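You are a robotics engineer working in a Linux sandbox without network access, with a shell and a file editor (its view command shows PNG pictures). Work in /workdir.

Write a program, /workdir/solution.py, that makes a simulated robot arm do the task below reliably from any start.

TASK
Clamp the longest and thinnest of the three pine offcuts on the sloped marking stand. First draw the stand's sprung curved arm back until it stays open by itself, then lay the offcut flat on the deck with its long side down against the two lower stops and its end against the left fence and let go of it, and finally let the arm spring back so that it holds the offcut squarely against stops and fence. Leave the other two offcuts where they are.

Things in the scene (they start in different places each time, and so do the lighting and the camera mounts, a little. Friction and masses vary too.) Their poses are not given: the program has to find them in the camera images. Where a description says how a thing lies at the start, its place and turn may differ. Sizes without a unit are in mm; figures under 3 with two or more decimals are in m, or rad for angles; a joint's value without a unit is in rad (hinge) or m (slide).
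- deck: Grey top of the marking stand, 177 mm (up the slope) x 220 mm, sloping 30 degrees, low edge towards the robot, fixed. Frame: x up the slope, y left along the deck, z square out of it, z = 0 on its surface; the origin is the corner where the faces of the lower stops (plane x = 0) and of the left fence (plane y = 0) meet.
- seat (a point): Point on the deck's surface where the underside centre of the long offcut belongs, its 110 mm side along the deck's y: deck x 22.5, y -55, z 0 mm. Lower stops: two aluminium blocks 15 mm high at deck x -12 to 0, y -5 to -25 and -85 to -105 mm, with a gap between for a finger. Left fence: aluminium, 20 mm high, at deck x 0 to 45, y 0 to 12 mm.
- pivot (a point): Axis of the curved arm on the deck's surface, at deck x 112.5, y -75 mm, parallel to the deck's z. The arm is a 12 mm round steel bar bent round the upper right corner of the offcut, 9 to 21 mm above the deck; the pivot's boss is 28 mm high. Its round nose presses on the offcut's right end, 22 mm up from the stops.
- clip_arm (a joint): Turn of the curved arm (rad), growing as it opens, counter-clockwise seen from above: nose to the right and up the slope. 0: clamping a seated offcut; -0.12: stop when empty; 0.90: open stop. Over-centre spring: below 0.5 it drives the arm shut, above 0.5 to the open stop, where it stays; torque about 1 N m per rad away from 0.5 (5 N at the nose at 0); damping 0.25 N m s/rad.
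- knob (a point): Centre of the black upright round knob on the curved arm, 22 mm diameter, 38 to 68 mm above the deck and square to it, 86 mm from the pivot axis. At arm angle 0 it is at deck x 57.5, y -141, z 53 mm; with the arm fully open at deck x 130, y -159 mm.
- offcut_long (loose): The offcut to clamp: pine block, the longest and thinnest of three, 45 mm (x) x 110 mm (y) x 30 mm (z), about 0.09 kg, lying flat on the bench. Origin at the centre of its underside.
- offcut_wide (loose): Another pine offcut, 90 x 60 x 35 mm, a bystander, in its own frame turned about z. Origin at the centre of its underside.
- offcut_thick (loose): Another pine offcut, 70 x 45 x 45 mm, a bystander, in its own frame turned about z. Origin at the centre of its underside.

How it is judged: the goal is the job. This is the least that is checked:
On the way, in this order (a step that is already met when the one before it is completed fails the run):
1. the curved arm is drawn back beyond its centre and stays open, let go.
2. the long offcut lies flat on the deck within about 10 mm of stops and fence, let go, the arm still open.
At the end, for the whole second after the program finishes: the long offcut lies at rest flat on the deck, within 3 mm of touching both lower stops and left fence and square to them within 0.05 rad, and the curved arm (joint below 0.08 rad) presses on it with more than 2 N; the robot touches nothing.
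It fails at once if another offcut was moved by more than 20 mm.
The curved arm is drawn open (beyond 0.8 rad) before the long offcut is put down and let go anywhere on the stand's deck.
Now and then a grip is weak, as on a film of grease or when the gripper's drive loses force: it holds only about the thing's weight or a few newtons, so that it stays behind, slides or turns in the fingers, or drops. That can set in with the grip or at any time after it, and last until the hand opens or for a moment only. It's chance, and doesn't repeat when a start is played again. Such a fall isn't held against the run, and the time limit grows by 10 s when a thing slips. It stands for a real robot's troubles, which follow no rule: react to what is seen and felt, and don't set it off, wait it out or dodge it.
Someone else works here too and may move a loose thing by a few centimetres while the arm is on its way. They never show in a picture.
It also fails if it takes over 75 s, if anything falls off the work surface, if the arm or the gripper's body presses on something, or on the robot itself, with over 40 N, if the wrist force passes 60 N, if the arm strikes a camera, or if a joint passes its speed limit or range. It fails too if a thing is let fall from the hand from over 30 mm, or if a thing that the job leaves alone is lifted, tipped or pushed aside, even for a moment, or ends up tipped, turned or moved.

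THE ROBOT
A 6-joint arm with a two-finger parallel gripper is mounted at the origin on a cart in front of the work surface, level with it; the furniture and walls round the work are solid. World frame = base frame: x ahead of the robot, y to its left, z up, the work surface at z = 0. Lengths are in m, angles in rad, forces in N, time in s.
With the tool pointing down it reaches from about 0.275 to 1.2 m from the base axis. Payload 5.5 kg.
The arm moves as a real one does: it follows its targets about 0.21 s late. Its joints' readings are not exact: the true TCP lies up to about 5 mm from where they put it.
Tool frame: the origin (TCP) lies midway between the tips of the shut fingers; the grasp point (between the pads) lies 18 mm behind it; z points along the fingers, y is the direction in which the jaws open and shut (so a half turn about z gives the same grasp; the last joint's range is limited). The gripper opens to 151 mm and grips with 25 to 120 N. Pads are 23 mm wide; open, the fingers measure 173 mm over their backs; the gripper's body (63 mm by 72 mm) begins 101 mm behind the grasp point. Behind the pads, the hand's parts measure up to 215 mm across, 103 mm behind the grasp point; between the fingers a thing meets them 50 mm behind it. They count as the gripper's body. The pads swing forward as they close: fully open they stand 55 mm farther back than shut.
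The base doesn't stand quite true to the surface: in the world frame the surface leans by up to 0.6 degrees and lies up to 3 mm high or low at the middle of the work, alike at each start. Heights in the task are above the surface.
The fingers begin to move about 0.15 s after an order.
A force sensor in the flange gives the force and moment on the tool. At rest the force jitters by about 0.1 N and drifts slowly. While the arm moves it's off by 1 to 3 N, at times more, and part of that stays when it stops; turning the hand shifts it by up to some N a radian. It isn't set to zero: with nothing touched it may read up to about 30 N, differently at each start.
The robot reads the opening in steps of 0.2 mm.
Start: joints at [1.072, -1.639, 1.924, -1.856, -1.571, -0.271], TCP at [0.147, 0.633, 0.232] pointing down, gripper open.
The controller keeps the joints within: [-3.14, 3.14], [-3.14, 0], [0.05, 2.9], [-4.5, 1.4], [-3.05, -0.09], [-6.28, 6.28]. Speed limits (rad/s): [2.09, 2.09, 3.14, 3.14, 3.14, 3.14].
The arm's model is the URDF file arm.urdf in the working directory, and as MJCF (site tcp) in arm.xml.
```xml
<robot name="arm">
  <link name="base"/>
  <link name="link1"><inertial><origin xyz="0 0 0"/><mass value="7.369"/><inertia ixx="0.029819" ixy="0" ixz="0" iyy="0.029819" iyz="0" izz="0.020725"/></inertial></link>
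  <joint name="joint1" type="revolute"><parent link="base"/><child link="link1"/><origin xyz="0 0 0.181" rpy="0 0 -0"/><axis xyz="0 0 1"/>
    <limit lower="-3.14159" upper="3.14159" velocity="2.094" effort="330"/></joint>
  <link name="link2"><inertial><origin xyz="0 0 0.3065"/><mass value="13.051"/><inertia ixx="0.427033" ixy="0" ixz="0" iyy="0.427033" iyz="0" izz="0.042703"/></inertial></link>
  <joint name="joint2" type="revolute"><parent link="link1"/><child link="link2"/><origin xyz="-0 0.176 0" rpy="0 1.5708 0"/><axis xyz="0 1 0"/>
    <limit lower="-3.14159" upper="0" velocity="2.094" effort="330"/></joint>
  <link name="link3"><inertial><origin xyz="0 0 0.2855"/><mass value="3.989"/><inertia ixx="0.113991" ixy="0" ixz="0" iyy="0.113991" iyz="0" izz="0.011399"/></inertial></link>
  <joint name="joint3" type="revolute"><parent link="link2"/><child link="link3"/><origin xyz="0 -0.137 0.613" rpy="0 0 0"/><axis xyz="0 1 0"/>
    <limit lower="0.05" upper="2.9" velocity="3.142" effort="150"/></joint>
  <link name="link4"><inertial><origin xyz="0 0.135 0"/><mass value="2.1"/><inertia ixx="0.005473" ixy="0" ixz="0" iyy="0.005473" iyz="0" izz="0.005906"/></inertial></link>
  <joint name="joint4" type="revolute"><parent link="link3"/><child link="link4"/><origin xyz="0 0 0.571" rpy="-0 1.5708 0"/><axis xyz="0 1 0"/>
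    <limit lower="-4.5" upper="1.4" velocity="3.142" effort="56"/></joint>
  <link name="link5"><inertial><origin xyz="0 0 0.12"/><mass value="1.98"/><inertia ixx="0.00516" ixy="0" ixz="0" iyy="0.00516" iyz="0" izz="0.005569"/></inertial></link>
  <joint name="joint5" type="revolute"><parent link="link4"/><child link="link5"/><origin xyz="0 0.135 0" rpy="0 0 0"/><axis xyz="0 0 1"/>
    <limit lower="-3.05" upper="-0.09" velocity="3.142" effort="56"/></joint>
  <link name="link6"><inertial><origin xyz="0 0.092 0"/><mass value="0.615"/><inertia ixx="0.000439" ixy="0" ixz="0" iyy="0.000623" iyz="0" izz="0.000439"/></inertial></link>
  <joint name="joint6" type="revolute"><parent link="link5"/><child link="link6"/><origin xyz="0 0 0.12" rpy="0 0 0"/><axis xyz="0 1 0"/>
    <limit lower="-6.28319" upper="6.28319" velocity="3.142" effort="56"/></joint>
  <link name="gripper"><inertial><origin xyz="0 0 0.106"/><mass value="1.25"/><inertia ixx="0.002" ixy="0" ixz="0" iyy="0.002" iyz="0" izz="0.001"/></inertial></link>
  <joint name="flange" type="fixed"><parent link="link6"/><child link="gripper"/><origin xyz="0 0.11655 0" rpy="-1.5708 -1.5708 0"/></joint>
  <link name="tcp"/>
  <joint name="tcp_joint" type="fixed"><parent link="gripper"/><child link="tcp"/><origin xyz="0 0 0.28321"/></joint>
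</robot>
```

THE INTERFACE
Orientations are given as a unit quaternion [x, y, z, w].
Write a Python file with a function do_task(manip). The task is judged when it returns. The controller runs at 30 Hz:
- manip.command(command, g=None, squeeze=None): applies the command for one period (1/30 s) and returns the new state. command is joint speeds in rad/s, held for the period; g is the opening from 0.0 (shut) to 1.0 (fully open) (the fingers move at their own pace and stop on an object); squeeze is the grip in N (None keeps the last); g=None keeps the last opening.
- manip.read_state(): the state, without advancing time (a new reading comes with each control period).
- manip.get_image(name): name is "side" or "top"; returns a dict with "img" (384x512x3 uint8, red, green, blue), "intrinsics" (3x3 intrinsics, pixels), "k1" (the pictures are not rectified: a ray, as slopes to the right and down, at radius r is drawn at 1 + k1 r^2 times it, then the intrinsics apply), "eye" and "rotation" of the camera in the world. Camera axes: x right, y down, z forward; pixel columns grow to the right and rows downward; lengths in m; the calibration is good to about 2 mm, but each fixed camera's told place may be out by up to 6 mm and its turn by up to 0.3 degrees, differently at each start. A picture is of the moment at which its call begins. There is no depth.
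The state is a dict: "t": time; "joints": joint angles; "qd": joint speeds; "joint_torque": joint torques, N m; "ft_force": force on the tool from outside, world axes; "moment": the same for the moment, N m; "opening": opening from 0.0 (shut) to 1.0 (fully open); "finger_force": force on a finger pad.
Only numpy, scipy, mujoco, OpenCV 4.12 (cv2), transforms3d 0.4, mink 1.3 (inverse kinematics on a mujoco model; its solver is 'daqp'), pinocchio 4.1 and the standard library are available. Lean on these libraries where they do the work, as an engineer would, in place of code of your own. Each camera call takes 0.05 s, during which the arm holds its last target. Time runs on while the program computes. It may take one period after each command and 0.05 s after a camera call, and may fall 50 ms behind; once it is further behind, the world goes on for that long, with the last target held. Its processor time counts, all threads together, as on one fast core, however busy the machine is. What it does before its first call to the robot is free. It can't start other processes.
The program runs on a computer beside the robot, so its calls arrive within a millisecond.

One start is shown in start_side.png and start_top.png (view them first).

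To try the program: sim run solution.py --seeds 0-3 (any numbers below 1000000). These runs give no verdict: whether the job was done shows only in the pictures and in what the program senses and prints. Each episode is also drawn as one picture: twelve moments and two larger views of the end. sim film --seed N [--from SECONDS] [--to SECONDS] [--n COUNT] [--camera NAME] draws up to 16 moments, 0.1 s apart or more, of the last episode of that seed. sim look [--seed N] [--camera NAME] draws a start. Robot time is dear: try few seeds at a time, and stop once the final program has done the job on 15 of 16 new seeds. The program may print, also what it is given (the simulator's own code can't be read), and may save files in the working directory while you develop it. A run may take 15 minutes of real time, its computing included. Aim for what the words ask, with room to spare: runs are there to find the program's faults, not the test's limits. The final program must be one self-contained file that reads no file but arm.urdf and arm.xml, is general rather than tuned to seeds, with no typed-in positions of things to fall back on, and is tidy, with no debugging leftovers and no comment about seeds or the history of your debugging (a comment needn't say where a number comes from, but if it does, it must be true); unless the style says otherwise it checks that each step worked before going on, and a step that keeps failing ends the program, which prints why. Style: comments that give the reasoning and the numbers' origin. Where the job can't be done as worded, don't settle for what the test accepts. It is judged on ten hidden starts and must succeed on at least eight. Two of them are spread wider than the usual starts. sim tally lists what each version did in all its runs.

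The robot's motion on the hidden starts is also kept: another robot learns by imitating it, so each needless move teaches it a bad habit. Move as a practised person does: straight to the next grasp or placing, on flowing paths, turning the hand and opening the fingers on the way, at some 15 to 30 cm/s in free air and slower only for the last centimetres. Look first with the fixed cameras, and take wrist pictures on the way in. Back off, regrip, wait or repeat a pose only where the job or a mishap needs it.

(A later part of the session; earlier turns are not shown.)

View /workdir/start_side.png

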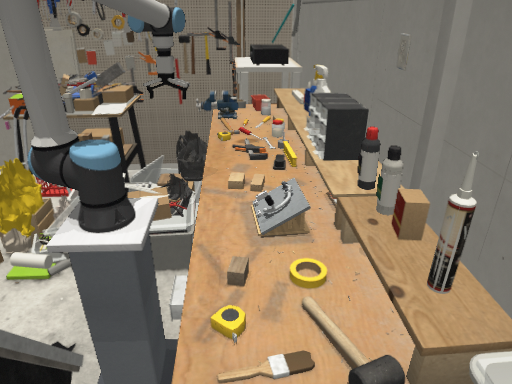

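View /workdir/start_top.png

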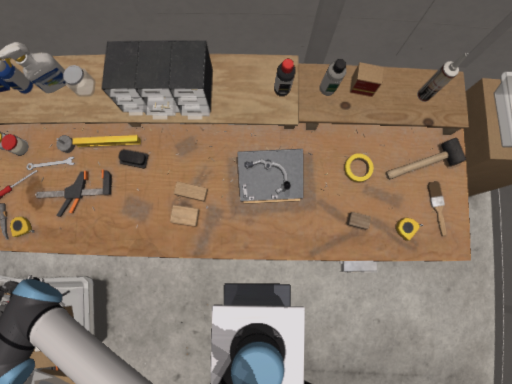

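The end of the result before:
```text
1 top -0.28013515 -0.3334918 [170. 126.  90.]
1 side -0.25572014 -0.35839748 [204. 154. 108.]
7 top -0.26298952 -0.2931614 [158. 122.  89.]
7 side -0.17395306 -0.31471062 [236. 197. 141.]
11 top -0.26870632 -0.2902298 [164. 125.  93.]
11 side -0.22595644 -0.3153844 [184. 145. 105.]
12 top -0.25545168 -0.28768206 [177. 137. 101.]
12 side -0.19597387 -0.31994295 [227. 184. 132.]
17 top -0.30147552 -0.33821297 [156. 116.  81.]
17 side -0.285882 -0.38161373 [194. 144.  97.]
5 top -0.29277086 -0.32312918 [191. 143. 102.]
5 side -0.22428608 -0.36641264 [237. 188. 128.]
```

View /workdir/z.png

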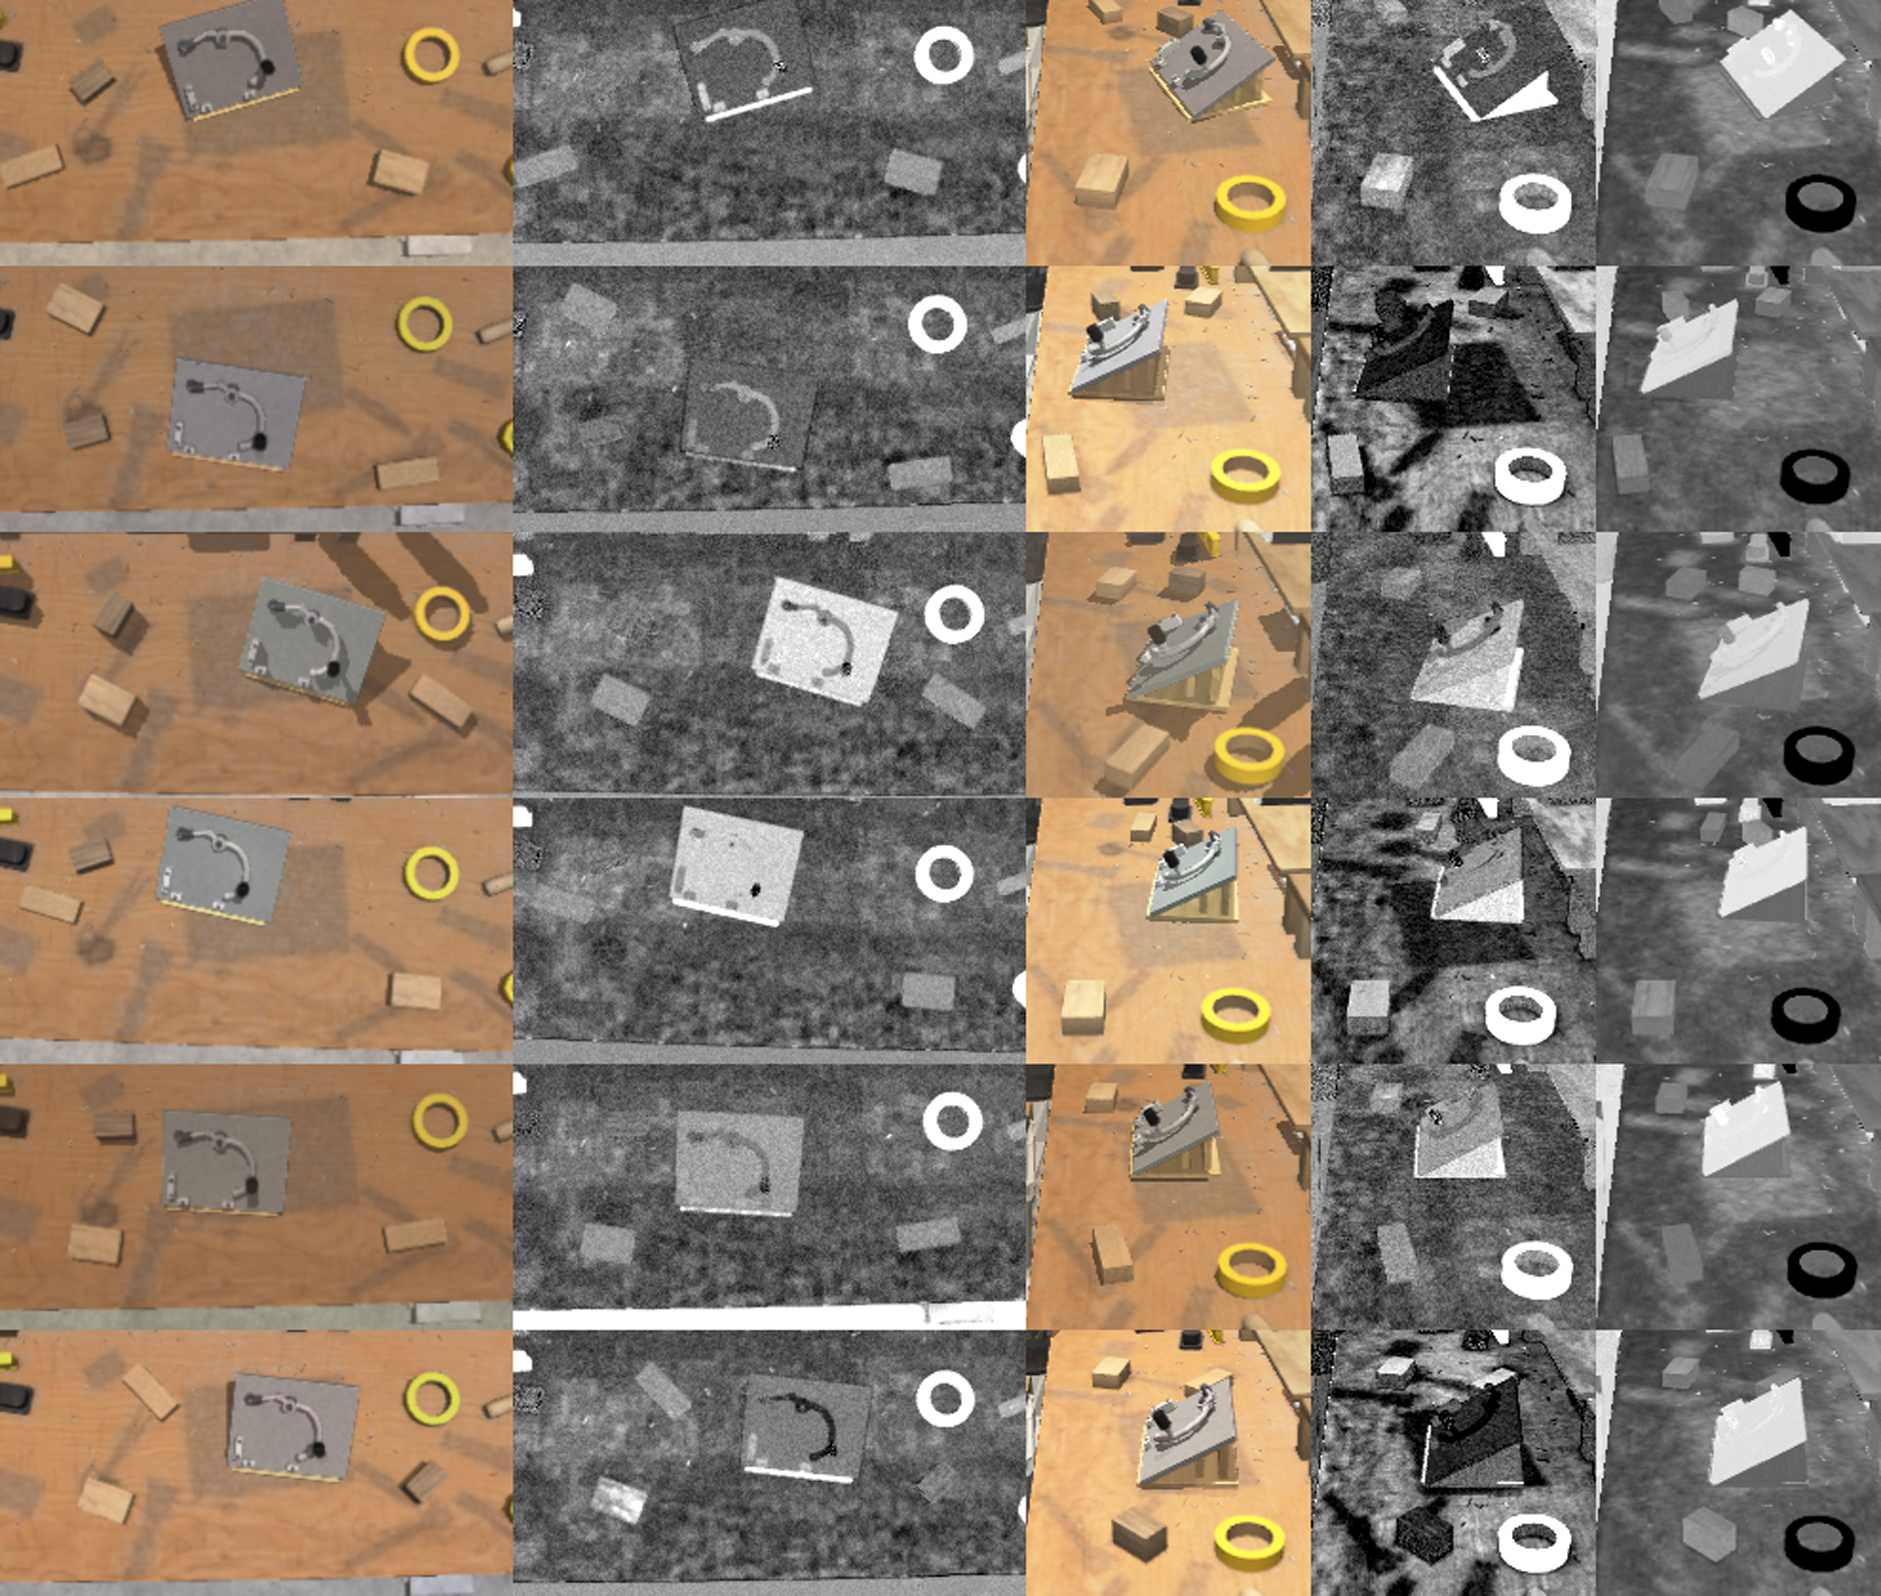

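```bash
cd /workdir; cat > geo.py <<'E'
import pickle,cv2,numpy as np
from scipy.spatial.transform import Rotation as Ro
from scipy.optimize import least_squares
class Cam:
    def __init__(s,d):
        s.img=d['img'];s.K=d['intrinsics'];s.k=d['k1'];s.eye=np.array(d['eye']);s.R=Ro.from_quat(d['rotation']).as_matrix()
        f=s.img.astype(np.float32)+2; s.grey=(f[...,2]-f[...,0])/(f[...,2]+f[...,0])
    def proj(s,P):
        c=(P-s.eye)@s.R; x=c[...,:2]/c[...,2:]; x=x*(1+s.k*(x*x).sum(-1,keepdims=True)); return x*s.K[0,0]+s.K[:2,2]
def samp(im,uv): return cv2.remap(im,uv[...,0].astype(np.float32),uv[...,1].astype(np.float32),cv2.INTER_LINEAR)
def Rd(yaw,sl=30): return Ro.from_euler('ZY',[yaw,-np.radians(sl)]).as_matrix()
def sil(lo,hi,eye,n=20):
    P=[];D=[]
    for a in range(3):
        b,c=(a+1)%3,(a+2)%3
        for sb in(0,1):
            for sc in(0,1):
                vb=eye[b]>hi[b] if sb else eye[b]<lo[b]; vc=eye[c]>hi[c] if sc else eye[c]<lo[c]
                if vb!=vc and a!=2:
                    p=np.zeros((n,3));p[:,a]=lo[a]+(hi[a]-lo[a])*np.linspace(.08,.92,n);p[:,b]=(lo,hi)[sb][b];p[:,c]=(lo,hi)[sc][c]
                    P.append(p);D.append(np.tile(np.eye(3)[a],(n,1)))
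    return np.vstack(P),np.vstack(D)
def meas(cam,R,t,T,rng):
    lo=np.array([-.0885,-.11,-T]);hi=np.array([.0885,.11,0])
    P,D=sil(lo,hi,(cam.eye-t)@R)
    uv=cam.proj(P@R.T+t);d=cam.proj((P+D*.001)@R.T+t)-uv;n=np.c_[d[:,1],-d[:,0]];n/=np.linalg.norm(n,axis=1)[:,None]
    n*=np.sign(((uv-cam.proj(t))*n).sum(1))[:,None]
    s=np.arange(-rng,rng+.01,.25);pr=samp(cam.grey,uv[:,None]+s[:,None]*n[:,None])
    g=np.maximum(pr[:,:-1]-pr[:,1:],0)**2;m=(s[1:]+s[:-1])/2
    off=(g*m).sum(1)/(g.sum(1)+1e-9);ok=pr[:,0]-pr[:,-1]>.1
    return P[ok],(uv+off[:,None]*n)[ok],n[ok]
if __name__=='__main__':
  out=[]
  for i in range(20):
    d=pickle.load(open(f'data/s{i}.pkl','rb'));C=[Cam(d[n][0]) for n in('top','side')]
    X,Y=np.meshgrid(np.arange(.38,.83,.003),np.arange(-.35,.35,.003),indexing='ij')
    m=(samp(C[0].grey,C[0].proj(np.stack([X,Y,X*0+.06],-1)))>-.12).astype(np.uint8)
    m=cv2.morphologyEx(m,cv2.MORPH_OPEN,np.ones((9,9)));n,l,st,ce=cv2.connectedComponentsWithStats(m);k=1+np.argmin(abs(st[1:,4]-3700))
    (cx,cy),(w,h),a=cv2.minAreaRect(np.c_[X[l==k],Y[l==k]].astype(np.float32));a=np.radians((a+45)%90-45)
    p=np.array([cx,cy,a,.065,.01,0,0.,0.]) # x y yaw z T dx(side) dyaw(side)
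    for rng in(8,5,3,3,2.5):
        def pose(p,j): return Rd(p[2]+j*p[6],30+p[7]),np.array([p[0]+j*p[5],p[1],p[3]])
        M=[meas(C[j],*pose(p,j),p[4],rng) for j in(0,1)]
        def res(q):
            r=[]
            for j in(0,1):
                R,t=pose(q,j);P,uv,n=M[j];P=P.copy();P[P[:,2]<0,2]=-q[4];r.append(((C[j].proj(P@R.T+t)-uv)*n).sum(1))
            return np.concatenate(r+[[q[7]*100]])
        S=least_squares(res,p,loss='cauchy',f_scale=.4,x_scale=[.001]*2+[.01]+[.001]*3+[.01,1]);p=S.x
    print(i,np.round(p*1000,1),np.round(np.median(abs(S.fun)),2));out.append(p)
  out=np.array(out);print(out.mean(0)*1000,out.std(0)*1000);np.save('stand.npy',out)
  z=out[:,3].mean();ims=[]
  for h in(0,.015,.068):
    acc=0
    for i,p in enumerate(out):
        c=Cam(pickle.load(open(f'data/s{i}.pkl','rb'))['top'][0]);t=np.array([p[0],p[1],p[3]])
        X,Y=np.meshgrid(np.arange(.11,-.11,-.0004),np.arange(.12,-.12,-.0004),indexing='ij')
        acc=acc+samp(c.img,c.proj(np.stack([X,Y,X*0+h],-1)@Rd(p[2]).T+t)).astype(float)/20
    ims.append(acc[...,::-1])
  cv2.imwrite('z.png',np.hstack(ims).astype(np.uint8)); np.save('avg.npy',ims)
E
python3 geo.py
```

View /workdir/z.png

```text
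0 [ 617.9  -91.2 -295.6   62.8    9.9   -5.5    7.4   -0. ] 0.16
1 [629.8  22.  263.6  55.7  11.9   8.1   0.7   0. ] 0.14
2 [ 496.8   33.5 -244.4   68.2   10.    -3.1   11.9    0. ] 0.13
3 [ 524.1 -169.9   51.5   62.1    9.3    1.9   -5.5    0. ] 0.11
4 [ 598.1  -38.6 -255.    60.8   10.3    3.9    6.8   -0. ] 0.11
5 [ 579.1  -79.5 -133.2   66.     9.9   -1.7    5.8    0. ] 0.14
6 [ 6.435e+02 -4.760e+01 -7.130e+01  6.690e+01  8.700e+00  3.500e+00
 -1.900e+00  1.000e-01] 0.09
7 [ 476.2    3.9 -163.9   64.7    9.9   -6.4    2.9   -0. ] 0.11
8 [541.5  34.  166.1  60.6  12.1   2.3  -4.3  -0. ] 0.15
9 [620.5  41.8 163.9  64.3  10.6 -13.8   3.9   0. ] 0.11
10 [ 6.306e+02 -1.055e+02 -2.160e+02  6.700e+01  8.700e+00 -1.700e+00
  1.170e+01  1.000e-01] 0.14
11 [ 569.3 -103.4 -282.6   68.2   10.2    8.6    4.7    0. ] 0.11
12 [ 634.4   47.2 -194.9   61.8    9.8   -8.1    6.4   -0. ] 0.1
13 [ 616.8   50.8 -144.7   64.6   10.4   -6.5    2.2   -0. ] 0.12
14 [517.4  28.7 219.   58.5  13.7  -2.5  -4.9  -0. ] 0.16
15 [ 5.557e+02 -8.300e+01 -2.754e+02  6.050e+01  1.030e+01 -2.000e-01
  7.000e-01 -0.000e+00] 0.1
16 [492.3 -78.8 -90.7  63.4  10.4   3.4  -0.6  -0. ] 0.11
17 [ 5.577e+02  4.710e+01 -8.080e+01  5.840e+01  1.090e+01  6.000e-01
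  2.900e+00  1.000e-01] 0.1
18 [ 585.8   13.6 -252.5   66.3    8.7   -3.7   13.7    0. ] 0.21
19 [ 588.6  -82.6 -261.6   58.7   10.    -3.1    4.6    0. ] 0.13
[ 5.73812912e+02 -2.78839359e+01 -1.04929968e+02  6.29721576e+01
  1.02857779e+01 -1.21043307e+00  3.44886662e+00  9.49761301e-03] [5.06190278e+01 6.55944248e+01 1.76690929e+02 3.50505365e+00
 1.16618148e+00 5.36298187e+00 5.29623902e+00 3.26654000e-02]
```

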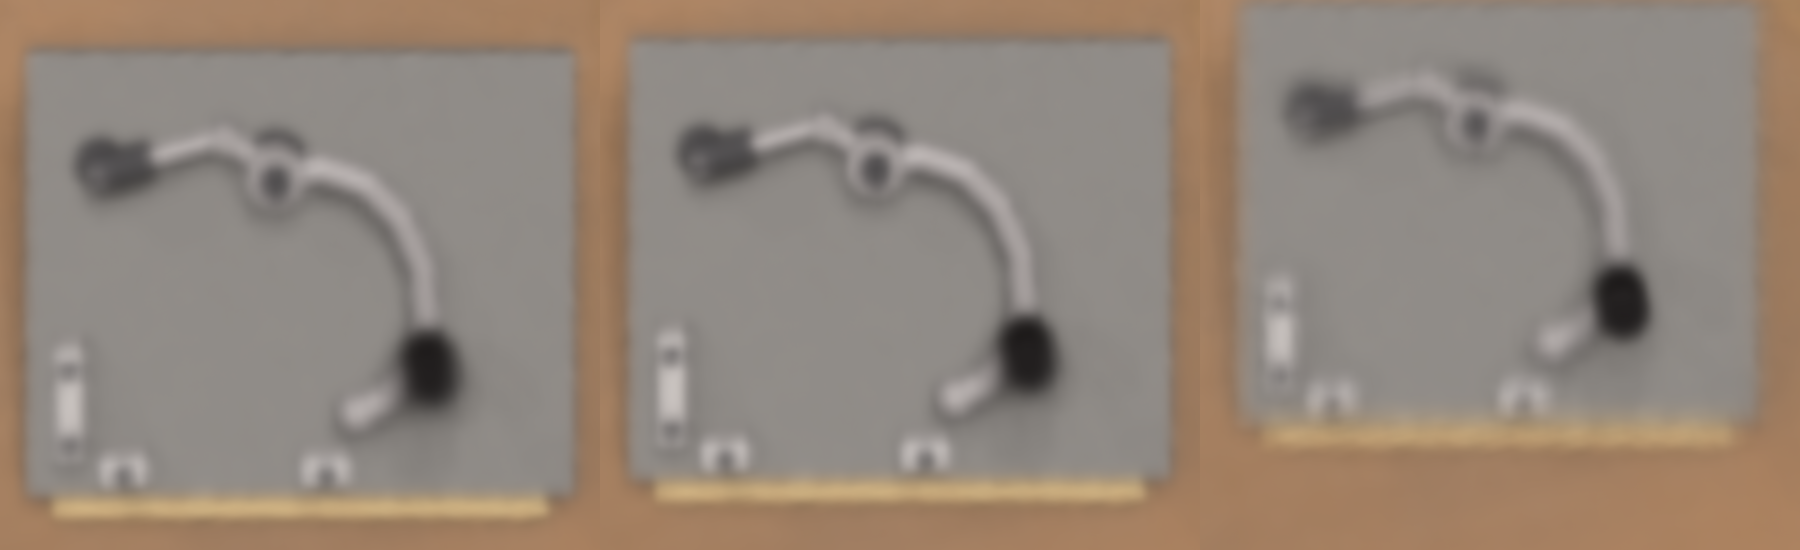

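```bash
cd /workdir; cat > p1_head.py <<'E'
"""Clamp the long pine offcut on the sloped marking stand.

The stand and the offcuts are found by fitting boxes of their known sizes to the edges in the two
fixed cameras.  The hand draws the curved arm open by its knob, fetches the offcut, feels it into
the corner of stops and fence, and eases the arm shut.  Each step is checked by sight or touch.

Units are m, rad, N and s.  A pose is a 4x4 matrix.  Sizes come from the task's description unless
a comment says otherwise.
"""
from collections import deque, namedtuple
from itertools import product

import cv2
import mujoco
import numpy as np
from scipy.spatial.transform import Rotation

cv2.setNumThreads(1)  # all threads' time is charged, so more of them gain nothing

X, Y, Z = np.eye(3)
DT = 1 / 30

# The offcuts, as boxes with the origin at the centre of the underside.
LONG = np.array([0.045, 0.110, 0.030])
LONG_ON_EDGE = LONG[::-1]  # as it may lie after a fall
WIDE = np.array([0.060, 0.090, 0.035])
THICK = np.array([0.045, 0.070, 0.045])

# The stand, in the deck's frame.  The slab's thickness, its place in that frame and the origin's
# height above the bench are not described; they are means over pictures of twenty starts.
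SLOPE = np.radians(30)
SLAB = np.array([0.177, 0.220, 0.010])
SLAB_ORIGIN = np.array([0.0665, -0.085, -0.010])
DECK_HEIGHT = 0.030
SEAT = np.array([0.0225, -0.055, 0.0])
PIVOT = np.array([0.1125, -0.075, 0.0])
KNOB_LEVER = np.array([-0.055, -0.066, 0.0])  # from the pivot, at arm angle 0
ARM_EMPTY, ARM_OPEN = -0.12, 0.90


class Failure(Exception):
    """A step that can't be done; the message says why."""


# ---------------------------------------------------------------------------------- geometry

def pose(position=(0, 0, 0), turn=(0, 0, 0)):
    """The pose at a position, turned by a rotation vector."""
    result = np.eye(4)
    result[:3, :3] = cv2.Rodrigues(np.array(turn, float))[0]
    result[:3, 3] = position
    return result


def inverse(frame):
    return np.linalg.inv(frame)


def apply(frame, points):
    return points @ frame[:3, :3].T + frame[:3, 3]


def turn_of(frame):
    return Rotation.from_matrix(frame[:3, :3]).as_rotvec()


def shifted(frame, offset):
    """The same pose, moved by an offset in the parent's axes."""
    return pose(offset) @ frame


def knob_at(angle):
    """The foot of the knob's axis on the deck."""
    return PIVOT + apply(pose(turn=angle * Z), KNOB_LEVER)


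def stand_planes(deck):
    """The stand as a wedge down to the bench: points p inside have normals @ p < offsets."""
    uphill = np.cross(deck[:3, 1], Z)
    normals = np.array([deck[:3, 2], uphill, -uphill, deck[:3, 1], -deck[:3, 1]])
    centre = apply(deck, SLAB_ORIGIN + SLAB[2] * Z)
    half_run = SLAB[0] / 2 * np.cos(SLOPE)
    return normals, normals @ centre + [0, half_run, half_run, SLAB[1] / 2, SLAB[1] / 2]


E
cat > p2_vis.py <<'E'
# ------------------------------------------------------------------------------------ vision

def tint(rgb):
    """Log green/red, log blue/green, log green.  The first two don't change in shadow."""
    log = np.log(rgb + 2.0)
    return np.stack([log[..., 1] - log[..., 0], log[..., 2] - log[..., 1], log[..., 1]], -1)


class View:
    """One picture, with what is known to stand in the way in it."""

    def __init__(self, shot, capsules, eye_shift=0.0, deck=None, pine=None):
        self.rgb = shot["img"].astype(np.float32)
        self.intrinsics, self.k1 = np.asarray(shot["intrinsics"]), shot["k1"]
        self.eye = np.asarray(shot["eye"]) + eye_shift
        self.axes = Rotation.from_quat(shot["rotation"]).as_matrix()
        self.capsules, self.deck, self.pine = capsules, deck, pine

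    def pixels(self, points):
        local = (points - self.eye) @ self.axes
        ray = local[..., :2] / local[..., 2:]
        ray = ray * (1 + self.k1 * (ray[..., :1] ** 2 + ray[..., 1:] ** 2))
        return ray * self.intrinsics[[0, 1], [0, 1]] + self.intrinsics[:2, 2]

    def colours(self, pixels):
        """Colours at a two-dimensional array of pixel positions."""
        return cv2.remap(self.rgb, pixels.astype(np.float32), None, cv2.INTER_LINEAR,
                         borderMode=cv2.BORDER_REPLICATE)

    def hidden(self, points):
        """Which of the points (n x 3) lie behind the robot or the stand."""
        rays = points - self.eye
        starts, ends, radii = self.capsules
        # Nearest approach of each line of sight to each capsule's axis.
        axis, gap = ends - starts, starts - self.eye
        rr, aa = (rays ** 2).sum(1)[:, None], (axis ** 2).sum(1)
        ra, rg, ag = rays @ axis.T, rays @ gap.T, (axis * gap).sum(1)
        along = np.clip((ra * rg - rr * ag) / (rr * aa - ra ** 2 + 1e-12), 0, 1)
        depth = np.clip((rg + along * ra) / rr, 0, 1)
        miss = gap + along[..., None] * axis - depth[..., None] * rays[:, None]
        result = ((miss ** 2).sum(2) < radii ** 2).any(1)
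        if self.deck is not None:
            normals, offsets = stand_planes(self.deck)
            rate = rays @ normals.T
            crossing = (offsets - normals @ self.eye) / np.where(rate == 0, 1e-12, rate)
            enters = np.where(rate < 0, crossing, 0).max(1)
            leaves = np.where(rate >= 0, crossing, 1).min(1)
            result |= enters < np.minimum(leaves, 0.99)  # 0.99 spares what lies on the deck
        return result

    def plan_view(self, frame, low, high, cell):
        """The picture redrawn on the frame's x-y plane (rows x, columns y), and its points."""
        xs, ys = np.arange(low[0], high[0], cell), np.arange(low[1], high[1], cell)
        points = np.stack(np.broadcast_arrays(xs[:, None], ys, 0.0), -1)
        return self.colours(self.pixels(apply(frame, points))), points


def box_edges(size, eye):
    """The box's edges that face an eye, cut into pieces of about 22 mm.

    Gives five points per piece, and whether the piece is part of the outline or a crease.
    """
    low = size * [-0.5, -0.5, 0]
    bounds = (low, low + size)
    faces_eye = (eye < bounds[0], eye > bounds[1])
    pieces, outline = [], []
    for axis, i, j in product(range(3), (0, 1), (0, 1)):
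        b, c = (axis + 1) % 3, (axis + 2) % 3
        seen = int(faces_eye[i][b]) + int(faces_eye[j][c])
        count = round(size[axis] / 0.022)
        if seen and count:
            points = np.empty((count * 5, 3))
            points[:, axis] = low[axis] + size[axis] * np.linspace(0.08, 0.92, count * 5)
            points[:, b], points[:, c] = bounds[i][b], bounds[j][c]
            pieces.append(points.reshape(count, 5, 3))
            outline += [seen == 1] * count
    return np.concatenate(pieces), np.array(outline)


def grey_edge(inner, outer, outline, view):
    """Strength of a step from the grey slab to wood, which has far less blue for its red."""
    step = (inner - outer)[..., :2].sum(-1)
    return np.maximum(step, 0) / 0.5 * outline[:, None]


def pine_edge(inner, outer, outline, view):
    """Strength of a step from pine to something else; about 1 for a plain offcut's edge.

    On the bench the hue steps by only some 0.08 and the brightness by 0.2.  Roots keep the far
    stronger edges of other things from outvoting these.  Shadows change brightness alone.
    """
    hue = np.linalg.norm((inner - outer)[..., :2], axis=-1)
    if view.pine is None:
        right_way = inner[..., 0] > outer[..., 0]  # all three are less red than the bench
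    else:
        off_in, off_out = (np.linalg.norm(side[..., :2] - view.pine, axis=-1)
                           for side in (inner, outer))
        right_way = off_in < off_out
    shade = np.minimum(np.abs(inner - outer)[..., 2], 0.4)
    return (0.7 * np.sqrt(hue / 0.08) * (right_way & outline[:, None])
            + 0.4 * np.sqrt(shade / 0.2))


# frame: the fitted pose; support: the share of the visible outline that lies on an edge;
# strength: the outline's mean edge strength; seen: the visible share in the best view.
Fit = namedtuple("Fit", "frame size support strength seen")
PROFILE_STEP = 0.25  # pixels


def edge_profiles(view, size, frame, nudged, reach, strength_of):
    """Edge strength across each visible piece of edge, and how each nudge shifts the piece."""
    pieces, outline = box_edges(size, apply(inverse(frame), view.eye))
    pixels = view.pixels(apply(frame, pieces))
    run = pixels[:, -1] - pixels[:, 0]
    length = np.linalg.norm(run, axis=1)
    usable = length > 1.5  # an edge seen end-on tells nothing
    visible = usable & ~view.hidden(apply(frame, pieces[:, 2]))
    seen = (visible & outline).sum() / (usable & outline).sum()
    if not (visible & outline).any():
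        return None
    pieces, outline, pixels = pieces[visible], outline[visible], pixels[visible]
    normal = run[visible][:, ::-1] * [1, -1] / length[visible, None]
    outward = pixels[:, 2] - view.pixels(apply(frame, size[2] / 2 * Z))
    normal *= np.where((normal * outward).sum(1) < 0, -1, 1)[:, None]
    shifts = np.stack([((view.pixels(apply(other, pieces[:, 2])) - pixels[:, 2]) * normal).sum(1)
                       for other in nudged], 1)
    across = np.arange(-reach - 4, reach + 5) * PROFILE_STEP
    samples = pixels[:, :, None] + across[:, None] * normal[:, None, None]
    rgb = view.colours(samples.reshape(-1, len(across), 2)).reshape(len(pieces), 5, -1, 3)
    tints = tint(rgb.mean(1))
    # Colours are compared one pixel to either side, as the pictures are blurred by about that.
    return strength_of(tints[:, :-8], tints[:, 8:], outline, view), shifts, outline, seen


def fit_box(views, size, frame, moves, strength_of=pine_edge, rounds=3):
    """Fit a box to the pictures by trying a grid of small moves, finer in each round.

    Each move is a function from -1..1 to a changed pose; together they span the search.
    """
    reach = 32  # profile steps to either side: 8 pixels, some 25 mm
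    ticks = np.linspace(-1, 1, 11)
    grid = np.stack(np.meshgrid(*[ticks] * len(moves)), -1).reshape(-1, len(moves))
    for scale in 0.4 ** np.arange(rounds):
        nudged = [move(frame, scale) for move in moves]
        found = [edge_profiles(view, size, frame, nudged, reach, strength_of) for view in views]
        found = [item for item in found if item is not None]
        if not found:
            return Fit(frame, size, 0.0, 0.0, 0.0)
        profiles, shifts, outline = (np.concatenate([item[k] for item in found]) for k in range(3))
        place = np.clip(grid @ shifts.T / PROFILE_STEP + reach, 0, 2 * reach - 1e-6)
        cell, rows = place.astype(int), np.arange(len(profiles))
        strength = profiles[rows, cell] + (place - cell) * np.diff(profiles)[rows, cell]
        best = np.argmax(strength.sum(1) - 0.01 * (grid ** 2).sum(1))  # a tie stays put
        for move, amount in zip(moves, grid[best]):
            frame = move(frame, scale * amount)
    strength = strength[best, outline]
    return Fit(frame, size, (strength > 0.55).mean(), strength.mean(),
               max(item[3] for item in found))


def slide(offset):
    return lambda frame, amount: frame @ pose(amount * offset)


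def swivel(turn):
    return lambda frame, amount: frame @ pose(turn=amount * turn)


LYING = (slide(0.010 * X), slide(0.010 * Y), swivel(0.12 * Z))


def rectangle_candidates(view, size, plane, low, high, count):
    """Likely poses for a box standing on a plane, from its top face's four edges."""
    cell, reach = 0.004, 0.07
    top = plane @ pose(size[2] * Z)
    rgb, points = view.plan_view(top, np.subtract(low, reach), np.add(high, reach), cell)
    tints = tint(rgb)
    if view.pine is None:
        likeness = tints[..., 0]
    else:
        likeness = -np.minimum(np.linalg.norm(tints[..., :2] - view.pine, axis=-1), 0.2)
    images = [cv2.GaussianBlur(image.astype(np.float32), (0, 0), 0.7)
              for image in (likeness / 0.08, tints[..., 2] / 0.4)]
    slopes = [(cv2.Sobel(image, -1, 0, 1, ksize=1), cv2.Sobel(image, -1, 1, 0, ksize=1))
              for image in images]
    pad = round(reach / cell)
    rows, cols = rgb.shape[0] - 2 * pad, rgb.shape[1] - 2 * pad

    def edge_mean(image, centre, run):
        offsets = np.rint((centre + np.linspace(-0.4, 0.4, 6)[:, None] * run) / cell).astype(int)
        return sum(image[pad + r:pad + r + rows, pad + c:pad + c + cols] for r, c in offsets) / 6

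    yaws = np.radians(np.arange(-90, 90, 7.5))
    scores = np.zeros((len(yaws), rows, cols), np.float32)
    for score, yaw in zip(scores, yaws):
        axes = pose(turn=yaw * Z)[:2, :2].T
        for k in (0, 1):
            hue, shade = (float(axes[k, 0]) * dx + float(axes[k, 1]) * dy for dx, dy in slopes)
            for sign in (-1, 1):
                edge = (sign * size[k] / 2 * axes[k], size[1 - k] * axes[1 - k])
                step = (np.maximum(-sign * edge_mean(hue, *edge), 0)
                        + np.minimum(np.abs(edge_mean(shade, *edge)), 0.5))
                score += np.log(np.minimum(step, 1.0) + 0.1)  # logs: all four edges must show
    best, which = scores.max(0), scores.argmax(0)
    result = []
    for _ in range(count):
        r, c = np.unravel_index(best.argmax(), best.shape)
        result.append(plane @ pose(points[pad + r, pad + c], yaws[which[r, c]] * Z))
        best[max(r - 4, 0):r + 5, max(c - 4, 0):c + 5] = -np.inf
    return result


def face_tint(view, fit):
    """The hue of a box's top face, where it is in view; None if it is all hidden."""
    spots = np.array(list(product((-0.25, 0, 0.25), np.linspace(-0.4, 0.4, 7), [1]))) * fit.size
    spots = apply(fit.frame, spots)
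    spots = spots[~view.hidden(spots)]
    if not len(spots):
        return None
    return np.median(tint(view.colours(view.pixels(spots)[None]))[0, :, :2], axis=0)


def find_deck(top, side, low, high):
    """The deck's pose, and for each camera the shift of its eye that agrees with that pose."""
    cell = 0.004
    centre_height = DECK_HEIGHT + SLAB_ORIGIN[0] * np.sin(SLOPE)
    rgb, points = top.plan_view(pose(centre_height * Z), low, high, cell)
    blueness = tint(rgb)[..., :2].sum(-1)
    # The bench sets the median; the deck is some 0.6 above it, the bench's stains under 0.25.
    grey = (blueness > np.median(blueness) + 0.35).astype(np.uint8)
    grey = cv2.morphologyEx(grey, cv2.MORPH_OPEN, np.ones((9, 9), np.uint8))
    count, labels = cv2.connectedComponents(grey)
    boxes = [cv2.minAreaRect(points[labels == k][:, :2].astype(np.float32)) for k in range(1, count)]
    footprint = (SLAB[0] * np.cos(SLOPE), SLAB[1])
    boxes = [box for box in boxes if np.abs(np.sort(box[1]) - footprint).max() < 0.035]
    if len(boxes) != 1:
        raise Failure("the stand's grey deck can't be made out")
    centre, sides, degrees = boxes[0]
    yaw = np.radians((degrees + 90 * (sides[0] > sides[1]) + 90) % 180 - 90)
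    slab = pose([*centre, centre_height], yaw * Z) @ pose(turn=-SLOPE * Y) @ pose(-SLAB[2] * Z)

    def spin(frame, amount):
        return pose(frame[:3, 3], 0.06 * amount * Z) @ pose(-frame[:3, 3]) @ frame

    moves = (lambda frame, amount: shifted(frame, 0.015 * amount * X),
             lambda frame, amount: shifted(frame, 0.025 * amount * Y), spin)
    from_top = fit_box([top], SLAB, slab, moves, grey_edge, rounds=4)
    from_side = fit_box([side], SLAB, from_top.frame, moves, grey_edge, rounds=4)
    if from_top.support < 0.6:
        raise Failure("the deck's outline doesn't fit the picture")
    # The cameras' mounting errors are alike and independent, so x is their mean.  The side camera
    # looks along y at a slant, which doubles its error there and leaves it a fifth of the weight.
    gap = from_side.frame[:3, 3] - from_top.frame[:3, 3]
    shift = gap * [0.5, 0.2, 0] * (from_side.support > 0.5)
    deck = shifted(from_top.frame, shift) @ pose(-SLAB_ORIGIN)
    return deck, {"top": shift, "side": shift - gap}


def arm_angle(views, deck):
    """The curved arm's angle, from the black knob's place on its arc; None if it isn't seen."""
    angles = np.arange(ARM_EMPTY - 0.2, ARM_OPEN + 0.2, 0.02)
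    spots = apply(deck, np.array([knob_at(angle) for angle in angles])[:, None]
                  + np.outer([0.048, 0.054, 0.060], Z))
    for view in views:
        shade = view.colours(view.pixels(spots)).mean((1, 2))
        visible = ~view.hidden(spots[:, 1])
        if not visible.any():
            continue
        # The knob has about a quarter of the deck's brightness; shadows have over half.
        dark = visible & (shade < 0.45 * np.percentile(shade[visible], 75))
        if dark.sum() >= 6 and np.ptp(angles[dark]) < 0.5:
            return angles[dark].mean()
    return None


E
cat > tv.py <<'E'
exec(open('p1_head.py').read()+open('p2_vis.py').read())
import pickle,time
caps=(np.array([[0,0,-5.]]),np.array([[0,0,-6.]]),np.array([.01]))
ims=[]
for i in range(20):
    d=pickle.load(open(f'data/s{i}.pkl','rb'))
    t0=time.process_time()
    top,side=(View(d[n][0],caps) for n in('top','side'))
    deck,sh=find_deck(top,side,(.34,-.45),(.82,.45))
    t1=time.process_time()
    top,side=(View(d[n][0],caps,sh[n],deck) for n in('top','side'))
    print(i,np.round(deck[:3,3]*1e3),np.round((sh['top']-sh['side'])*1e3)[:2],'ang %.2f %.2f'%(arm_angle([top],deck) or 9,arm_angle([side],deck) or 9))
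    im=cv2.resize(d['top'][0]['img'][...,::-1],None,fx=2,fy=2,interpolation=cv2.INTER_CUBIC)
    for size,col in((LONG,(0,0,255)),(WIDE,(0,255,0)),(THICK,(255,0,0))):
        t2=time.process_time()
        c=rectangle_candidates(top,size,np.eye(4),(.38,-.5),(.78,.5),4)
        t3=time.process_time()
        F=sorted([fit_box([top],size,f,LYING) for f in c],key=lambda f:-f.support-.2*min(f.strength,1))
        t4=time.process_time()
        print('    ',[ '%.2f/%.2f'%(f.support,f.strength) for f in F],np.round(F[0].frame[:2,3]*1e3),np.round(turn_of(F[0].frame)[2],2),np.round(face_tint(top,F[0])-np.median(tint(top.rgb[150:240,150:380]),(0,1))[:2],3),end=' ')
        if size is LONG:
            top.pine=face_tint(top,F[0]);side.pine=face_tint(side,F[0])
            for v in (top,side):
                f=fit_box([v],size,F[0].frame,LYING);print('| %.2f/%.2f/%.2f'%f[2:],np.round((f.frame-F[0].frame)[:2,3]*1e3),end='')
            top.pine=None
        print()
        P=apply(F[0].frame,np.array([[-.5,-.5,1],[.5,-.5,1],[.5,.5,1],[-.5,.5,1]])*size)
        cv2.polylines(im,[np.int32((top.pixels(P)*2+.5)*16)],True,col,1,cv2.LINE_AA,4)
    ims.append(im[260:520,280:780])
print(t1-t0,t3-t2,t4-t3)
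cv2.imwrite('z.png',np.vstack([np.hstack(ims[i:i+4]) for i in range(0,20,4)]))
E
OMP_NUM_THREADS=1 python3 tv.py
```

View /workdir/z.png

```text
0 [584.   6.  30.] [-6. -2.] ang -0.11 -0.10
     ['1.00/1.18', '0.94/1.29', '0.75/1.10', '0.69/1.03'] [543. 339.] 0.52 [0.051 0.023] | 1.00/1.18/1.00 [0. 0.]| 1.00/1.26/1.00 [-1.  7.]
     ['1.00/1.25', '0.93/1.30', '0.93/1.24', '0.71/1.04'] [425. 329.] -0.37 [0.065 0.039] 
     ['1.00/1.13', '1.00/1.36', '0.86/1.04', '0.57/0.97'] [ 454. -320.] -0.07 [0.073 0.084] 
1 [555.  86.  30.] [  7. -15.] ang -0.12 -0.12
     ['0.94/1.27', '0.88/1.05', '0.88/1.13', '0.69/1.07'] [656. 457.] -0.34 [0.199 0.275] | 0.81/1.48/1.00 [0. 0.]| 1.00/1.88/1.00 [13. 12.]
     ['1.00/1.11', '0.93/1.37', '0.86/1.16', '0.79/1.46'] [ 425. -278.] -0.29 [0.07  0.046] 
     ['1.00/1.31', '0.93/1.47', '0.79/0.93', '0.71/0.96'] [602. 275.] 0.66 [0.08  0.091] 
2 [460. 131.  30.] [-4.  8.] ang -0.10 -0.08
     ['1.00/1.39', '1.00/1.06', '1.00/1.21', '0.69/1.08'] [662. 457.] -0.34 [0.187 0.263] | 1.00/1.57/1.00 [-0. -1.]| 1.00/1.81/1.00 [11. 13.]
     ['1.00/1.37', '1.00/1.06', '0.93/1.24', '0.79/0.83'] [659. 464.] -0.06 [0.186 0.26 ] 
     ['1.00/1.13', '0.79/0.96', '0.71/1.28', '0.64/0.98'] [468. 291.] 0.89 [0.074 0.084] 
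3 [463. -88.  30.] [ 2. -1.] ang -0.14 -0.13
     ['1.00/1.16', '0.94/1.29', '0.69/1.13', '0.62/0.99'] [660. 447.] 0.07 [0.181 0.262] | 0.81/1.44/1.00 [-3. -0.]| 1.00/1.86/1.00 [6. 8.]
     ['1.00/1.03', '0.93/1.33', '0.86/1.19', '0.79/1.40'] [675. 237.] -0.31 [0.063 0.036] 
     ['1.00/1.20', '0.71/0.94', '0.64/0.98', '0.50/0.85'] [428. 283.] 1.24 [0.069 0.079] 
4 [565.  57.  30.] [ 3. -5.] ang -0.12 -0.11
     ['1.00/1.10', '1.00/1.12', '0.94/1.30', '0.69/1.16'] [567. 305.] -0.7 [0.056 0.026] | 1.00/1.10/1.00 [0. 0.]| 1.00/1.23/1.00 [-1.  8.]
     ['1.00/1.16', '1.00/1.24', '1.00/1.25', '0.79/1.38'] [ 455. -305.] -0.08 [0.097 0.042] 
     ['0.86/1.58', '0.86/0.98', '0.71/1.22', '0.64/1.00'] [652. 449.] -0.13 [0.194 0.274] 
5 [533.  13.  30.] [-2.  7.] ang -0.13 -0.11
     ['1.00/1.18', '0.88/1.48', '0.75/1.15', '0.62/1.02'] [659. 450.] 0.07 [0.194 0.275] | 0.94/1.46/1.00 [-3.  0.]| 1.00/1.63/1.00 [ 1. 16.]
     ['1.00/1.20', '1.00/1.35', '0.79/1.19', '0.79/1.42'] [457. 262.] -0.36 [0.103 0.045] 
     ['1.00/1.20', '0.93/1.37', '0.86/1.05', '0.86/0.97'] [ 479. -325.] 0.72 [0.08  0.093] 
6 [595.  43.  30.] [4. 9.] ang -0.12 -0.14
     ['1.00/0.99', '0.88/1.30', '0.75/0.83', '0.69/1.11'] [550. 189.] -0.3 [0.055 0.032] | 1.00/0.99/1.00 [0. 0.]| 1.00/1.18/1.00 [0. 4.]
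     ['1.00/1.24', '1.00/1.07', '0.86/1.07', '0.71/1.33'] [655. 460.] -0.23 [0.136 0.205] 
     ['1.00/1.09', '0.86/1.34', '0.71/1.16', '0.64/0.86'] [472. 261.] 1.07 [0.071 0.088] 
7 [430.  97.  30.] [-7.  3.] ang -0.13 -0.09
     ['0.88/1.27', '0.81/1.12', '0.69/1.19', '0.69/1.16'] [655. 454.] -0.34 [0.187 0.269] | 0.81/1.49/1.00 [0. 0.]| 1.00/1.56/1.00 [10. 13.]
     ['1.00/1.40', '1.00/1.19', '0.79/1.18', '0.79/1.41'] [650. 461.] -0.06 [0.182 0.271] 
     ['1.00/1.27', '0.93/1.63', '0.71/0.90', '0.64/0.97'] [450. 267.] 0.26 [0.073 0.082] 
8 [472. 107.  30.] [ 2. -8.] ang -0.11 -0.13
     ['1.00/1.14', '1.00/0.99', '0.88/1.40', '0.75/1.16'] [660. 449.] 0.07 [0.196 0.268] | 0.81/1.47/1.00 [-2. -1.]| 1.00/1.68/1.00 [5. 9.]
     ['1.00/1.16', '1.00/1.39', '0.93/1.34', '0.86/1.43'] [ 455. -371.] -0.74 [0.109 0.036] 
     ['1.00/1.26', '0.71/0.97', '0.71/0.93', '0.43/0.84'] [440. 301.] 0.67 [0.072 0.082] 
9 [544. 117.  30.] [-13.   2.] ang -0.12 -0.13
     ['1.00/1.28', '0.94/1.09', '0.94/1.16', '0.69/1.20'] [659. 455.] -0.34 [0.192 0.267] | 0.94/1.49/1.00 [-1. -1.]| 1.00/1.46/1.00 [ 7. 14.]
     ['1.00/1.22', '0.93/1.31', '0.93/1.25', '0.86/1.44'] [602. 288.] -0.61 [0.071 0.045] 
     ['0.93/1.00', '0.71/1.39', '0.64/0.97', '0.64/0.89'] [653. 459.] 0.4 [0.19  0.268] 
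10 [593.  -9.  30.] [-2.  8.] ang -0.11 -0.13
     ['1.00/1.00', '0.81/1.29', '0.69/1.01', '0.62/1.06'] [631. 261.] 0.29 [0.047 0.02 ] | 1.00/1.00/1.00 [0. 0.]| 1.00/1.08/1.00 [1. 6.]
     ['1.00/1.21', '1.00/1.06', '0.71/1.35', '0.71/1.36'] [655. 462.] -0.06 [0.114 0.174] 
     ['1.00/1.08', '0.93/1.63', '0.86/1.31', '0.86/0.78'] [432. 241.] 1.25 [0.067 0.074] 
11 [542.  -5.  30.] [9. 9.] ang -0.11 -0.13
     ['1.00/1.42', '1.00/0.99', '0.80/1.01', '0.69/1.10'] [653. 454.] -0.21 [0.188 0.266] | 1.00/1.45/1.00 [0. 0.]| 1.00/1.48/1.00 [ 8. 14.]
     ['1.00/1.14', '1.00/1.42', '0.86/1.23', '0.79/1.37'] [473. 260.] -0.45 [0.063 0.036] 
     ['1.00/1.20', '0.86/0.95', '0.71/1.28', '0.71/0.97'] [627. 253.] 1.07 [0.073 0.081] 
12 [591. 141.  30.] [-8. -1.] ang -0.13 -0.11
     ['1.00/1.18', '0.94/1.18', '0.88/1.49', '0.69/1.16'] [561. 365.] -0.26 [0.056 0.03 ] | 1.00/1.18/1.00 [0. 0.]| 1.00/1.24/1.00 [-5. -1.]
     ['1.00/1.16', '1.00/1.36', '0.86/1.21', '0.79/1.45'] [ 415. -312.] -0.08 [0.067 0.045] 
     ['1.00/1.67', '1.00/1.25', '0.71/0.98', '0.64/0.95'] [ 417. -508.] -1.01 [ 0.167 -0.298] 
13 [569. 144.  30.] [-6.  3.] ang -0.11 -0.12
Traceback (most recent call last):
  File "/workdir/tv.py", line 20, in <module>
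    print('    ',[ '%.2f/%.2f'%(f.support,f.strength) for f in F],np.round(F[0].frame[:2,3]*1e3),np.round(turn_of(F[0].frame)[2],2),np.round(face_tint(top,F[0])-np.median(tint(top.rgb[150:240,150:380]),(0,1))[:2],3),end=' ')
                                                                                                                                             ~~~~~~~~~~~~~~~~~~~^~~~~~~~~~~~~~~~~~~~~~~~~~~~~~~~~~~~~~~~~~~~~~~~~~~~
TypeError: unsupported operand type(s) for -: 'NoneType' and 'float'
```

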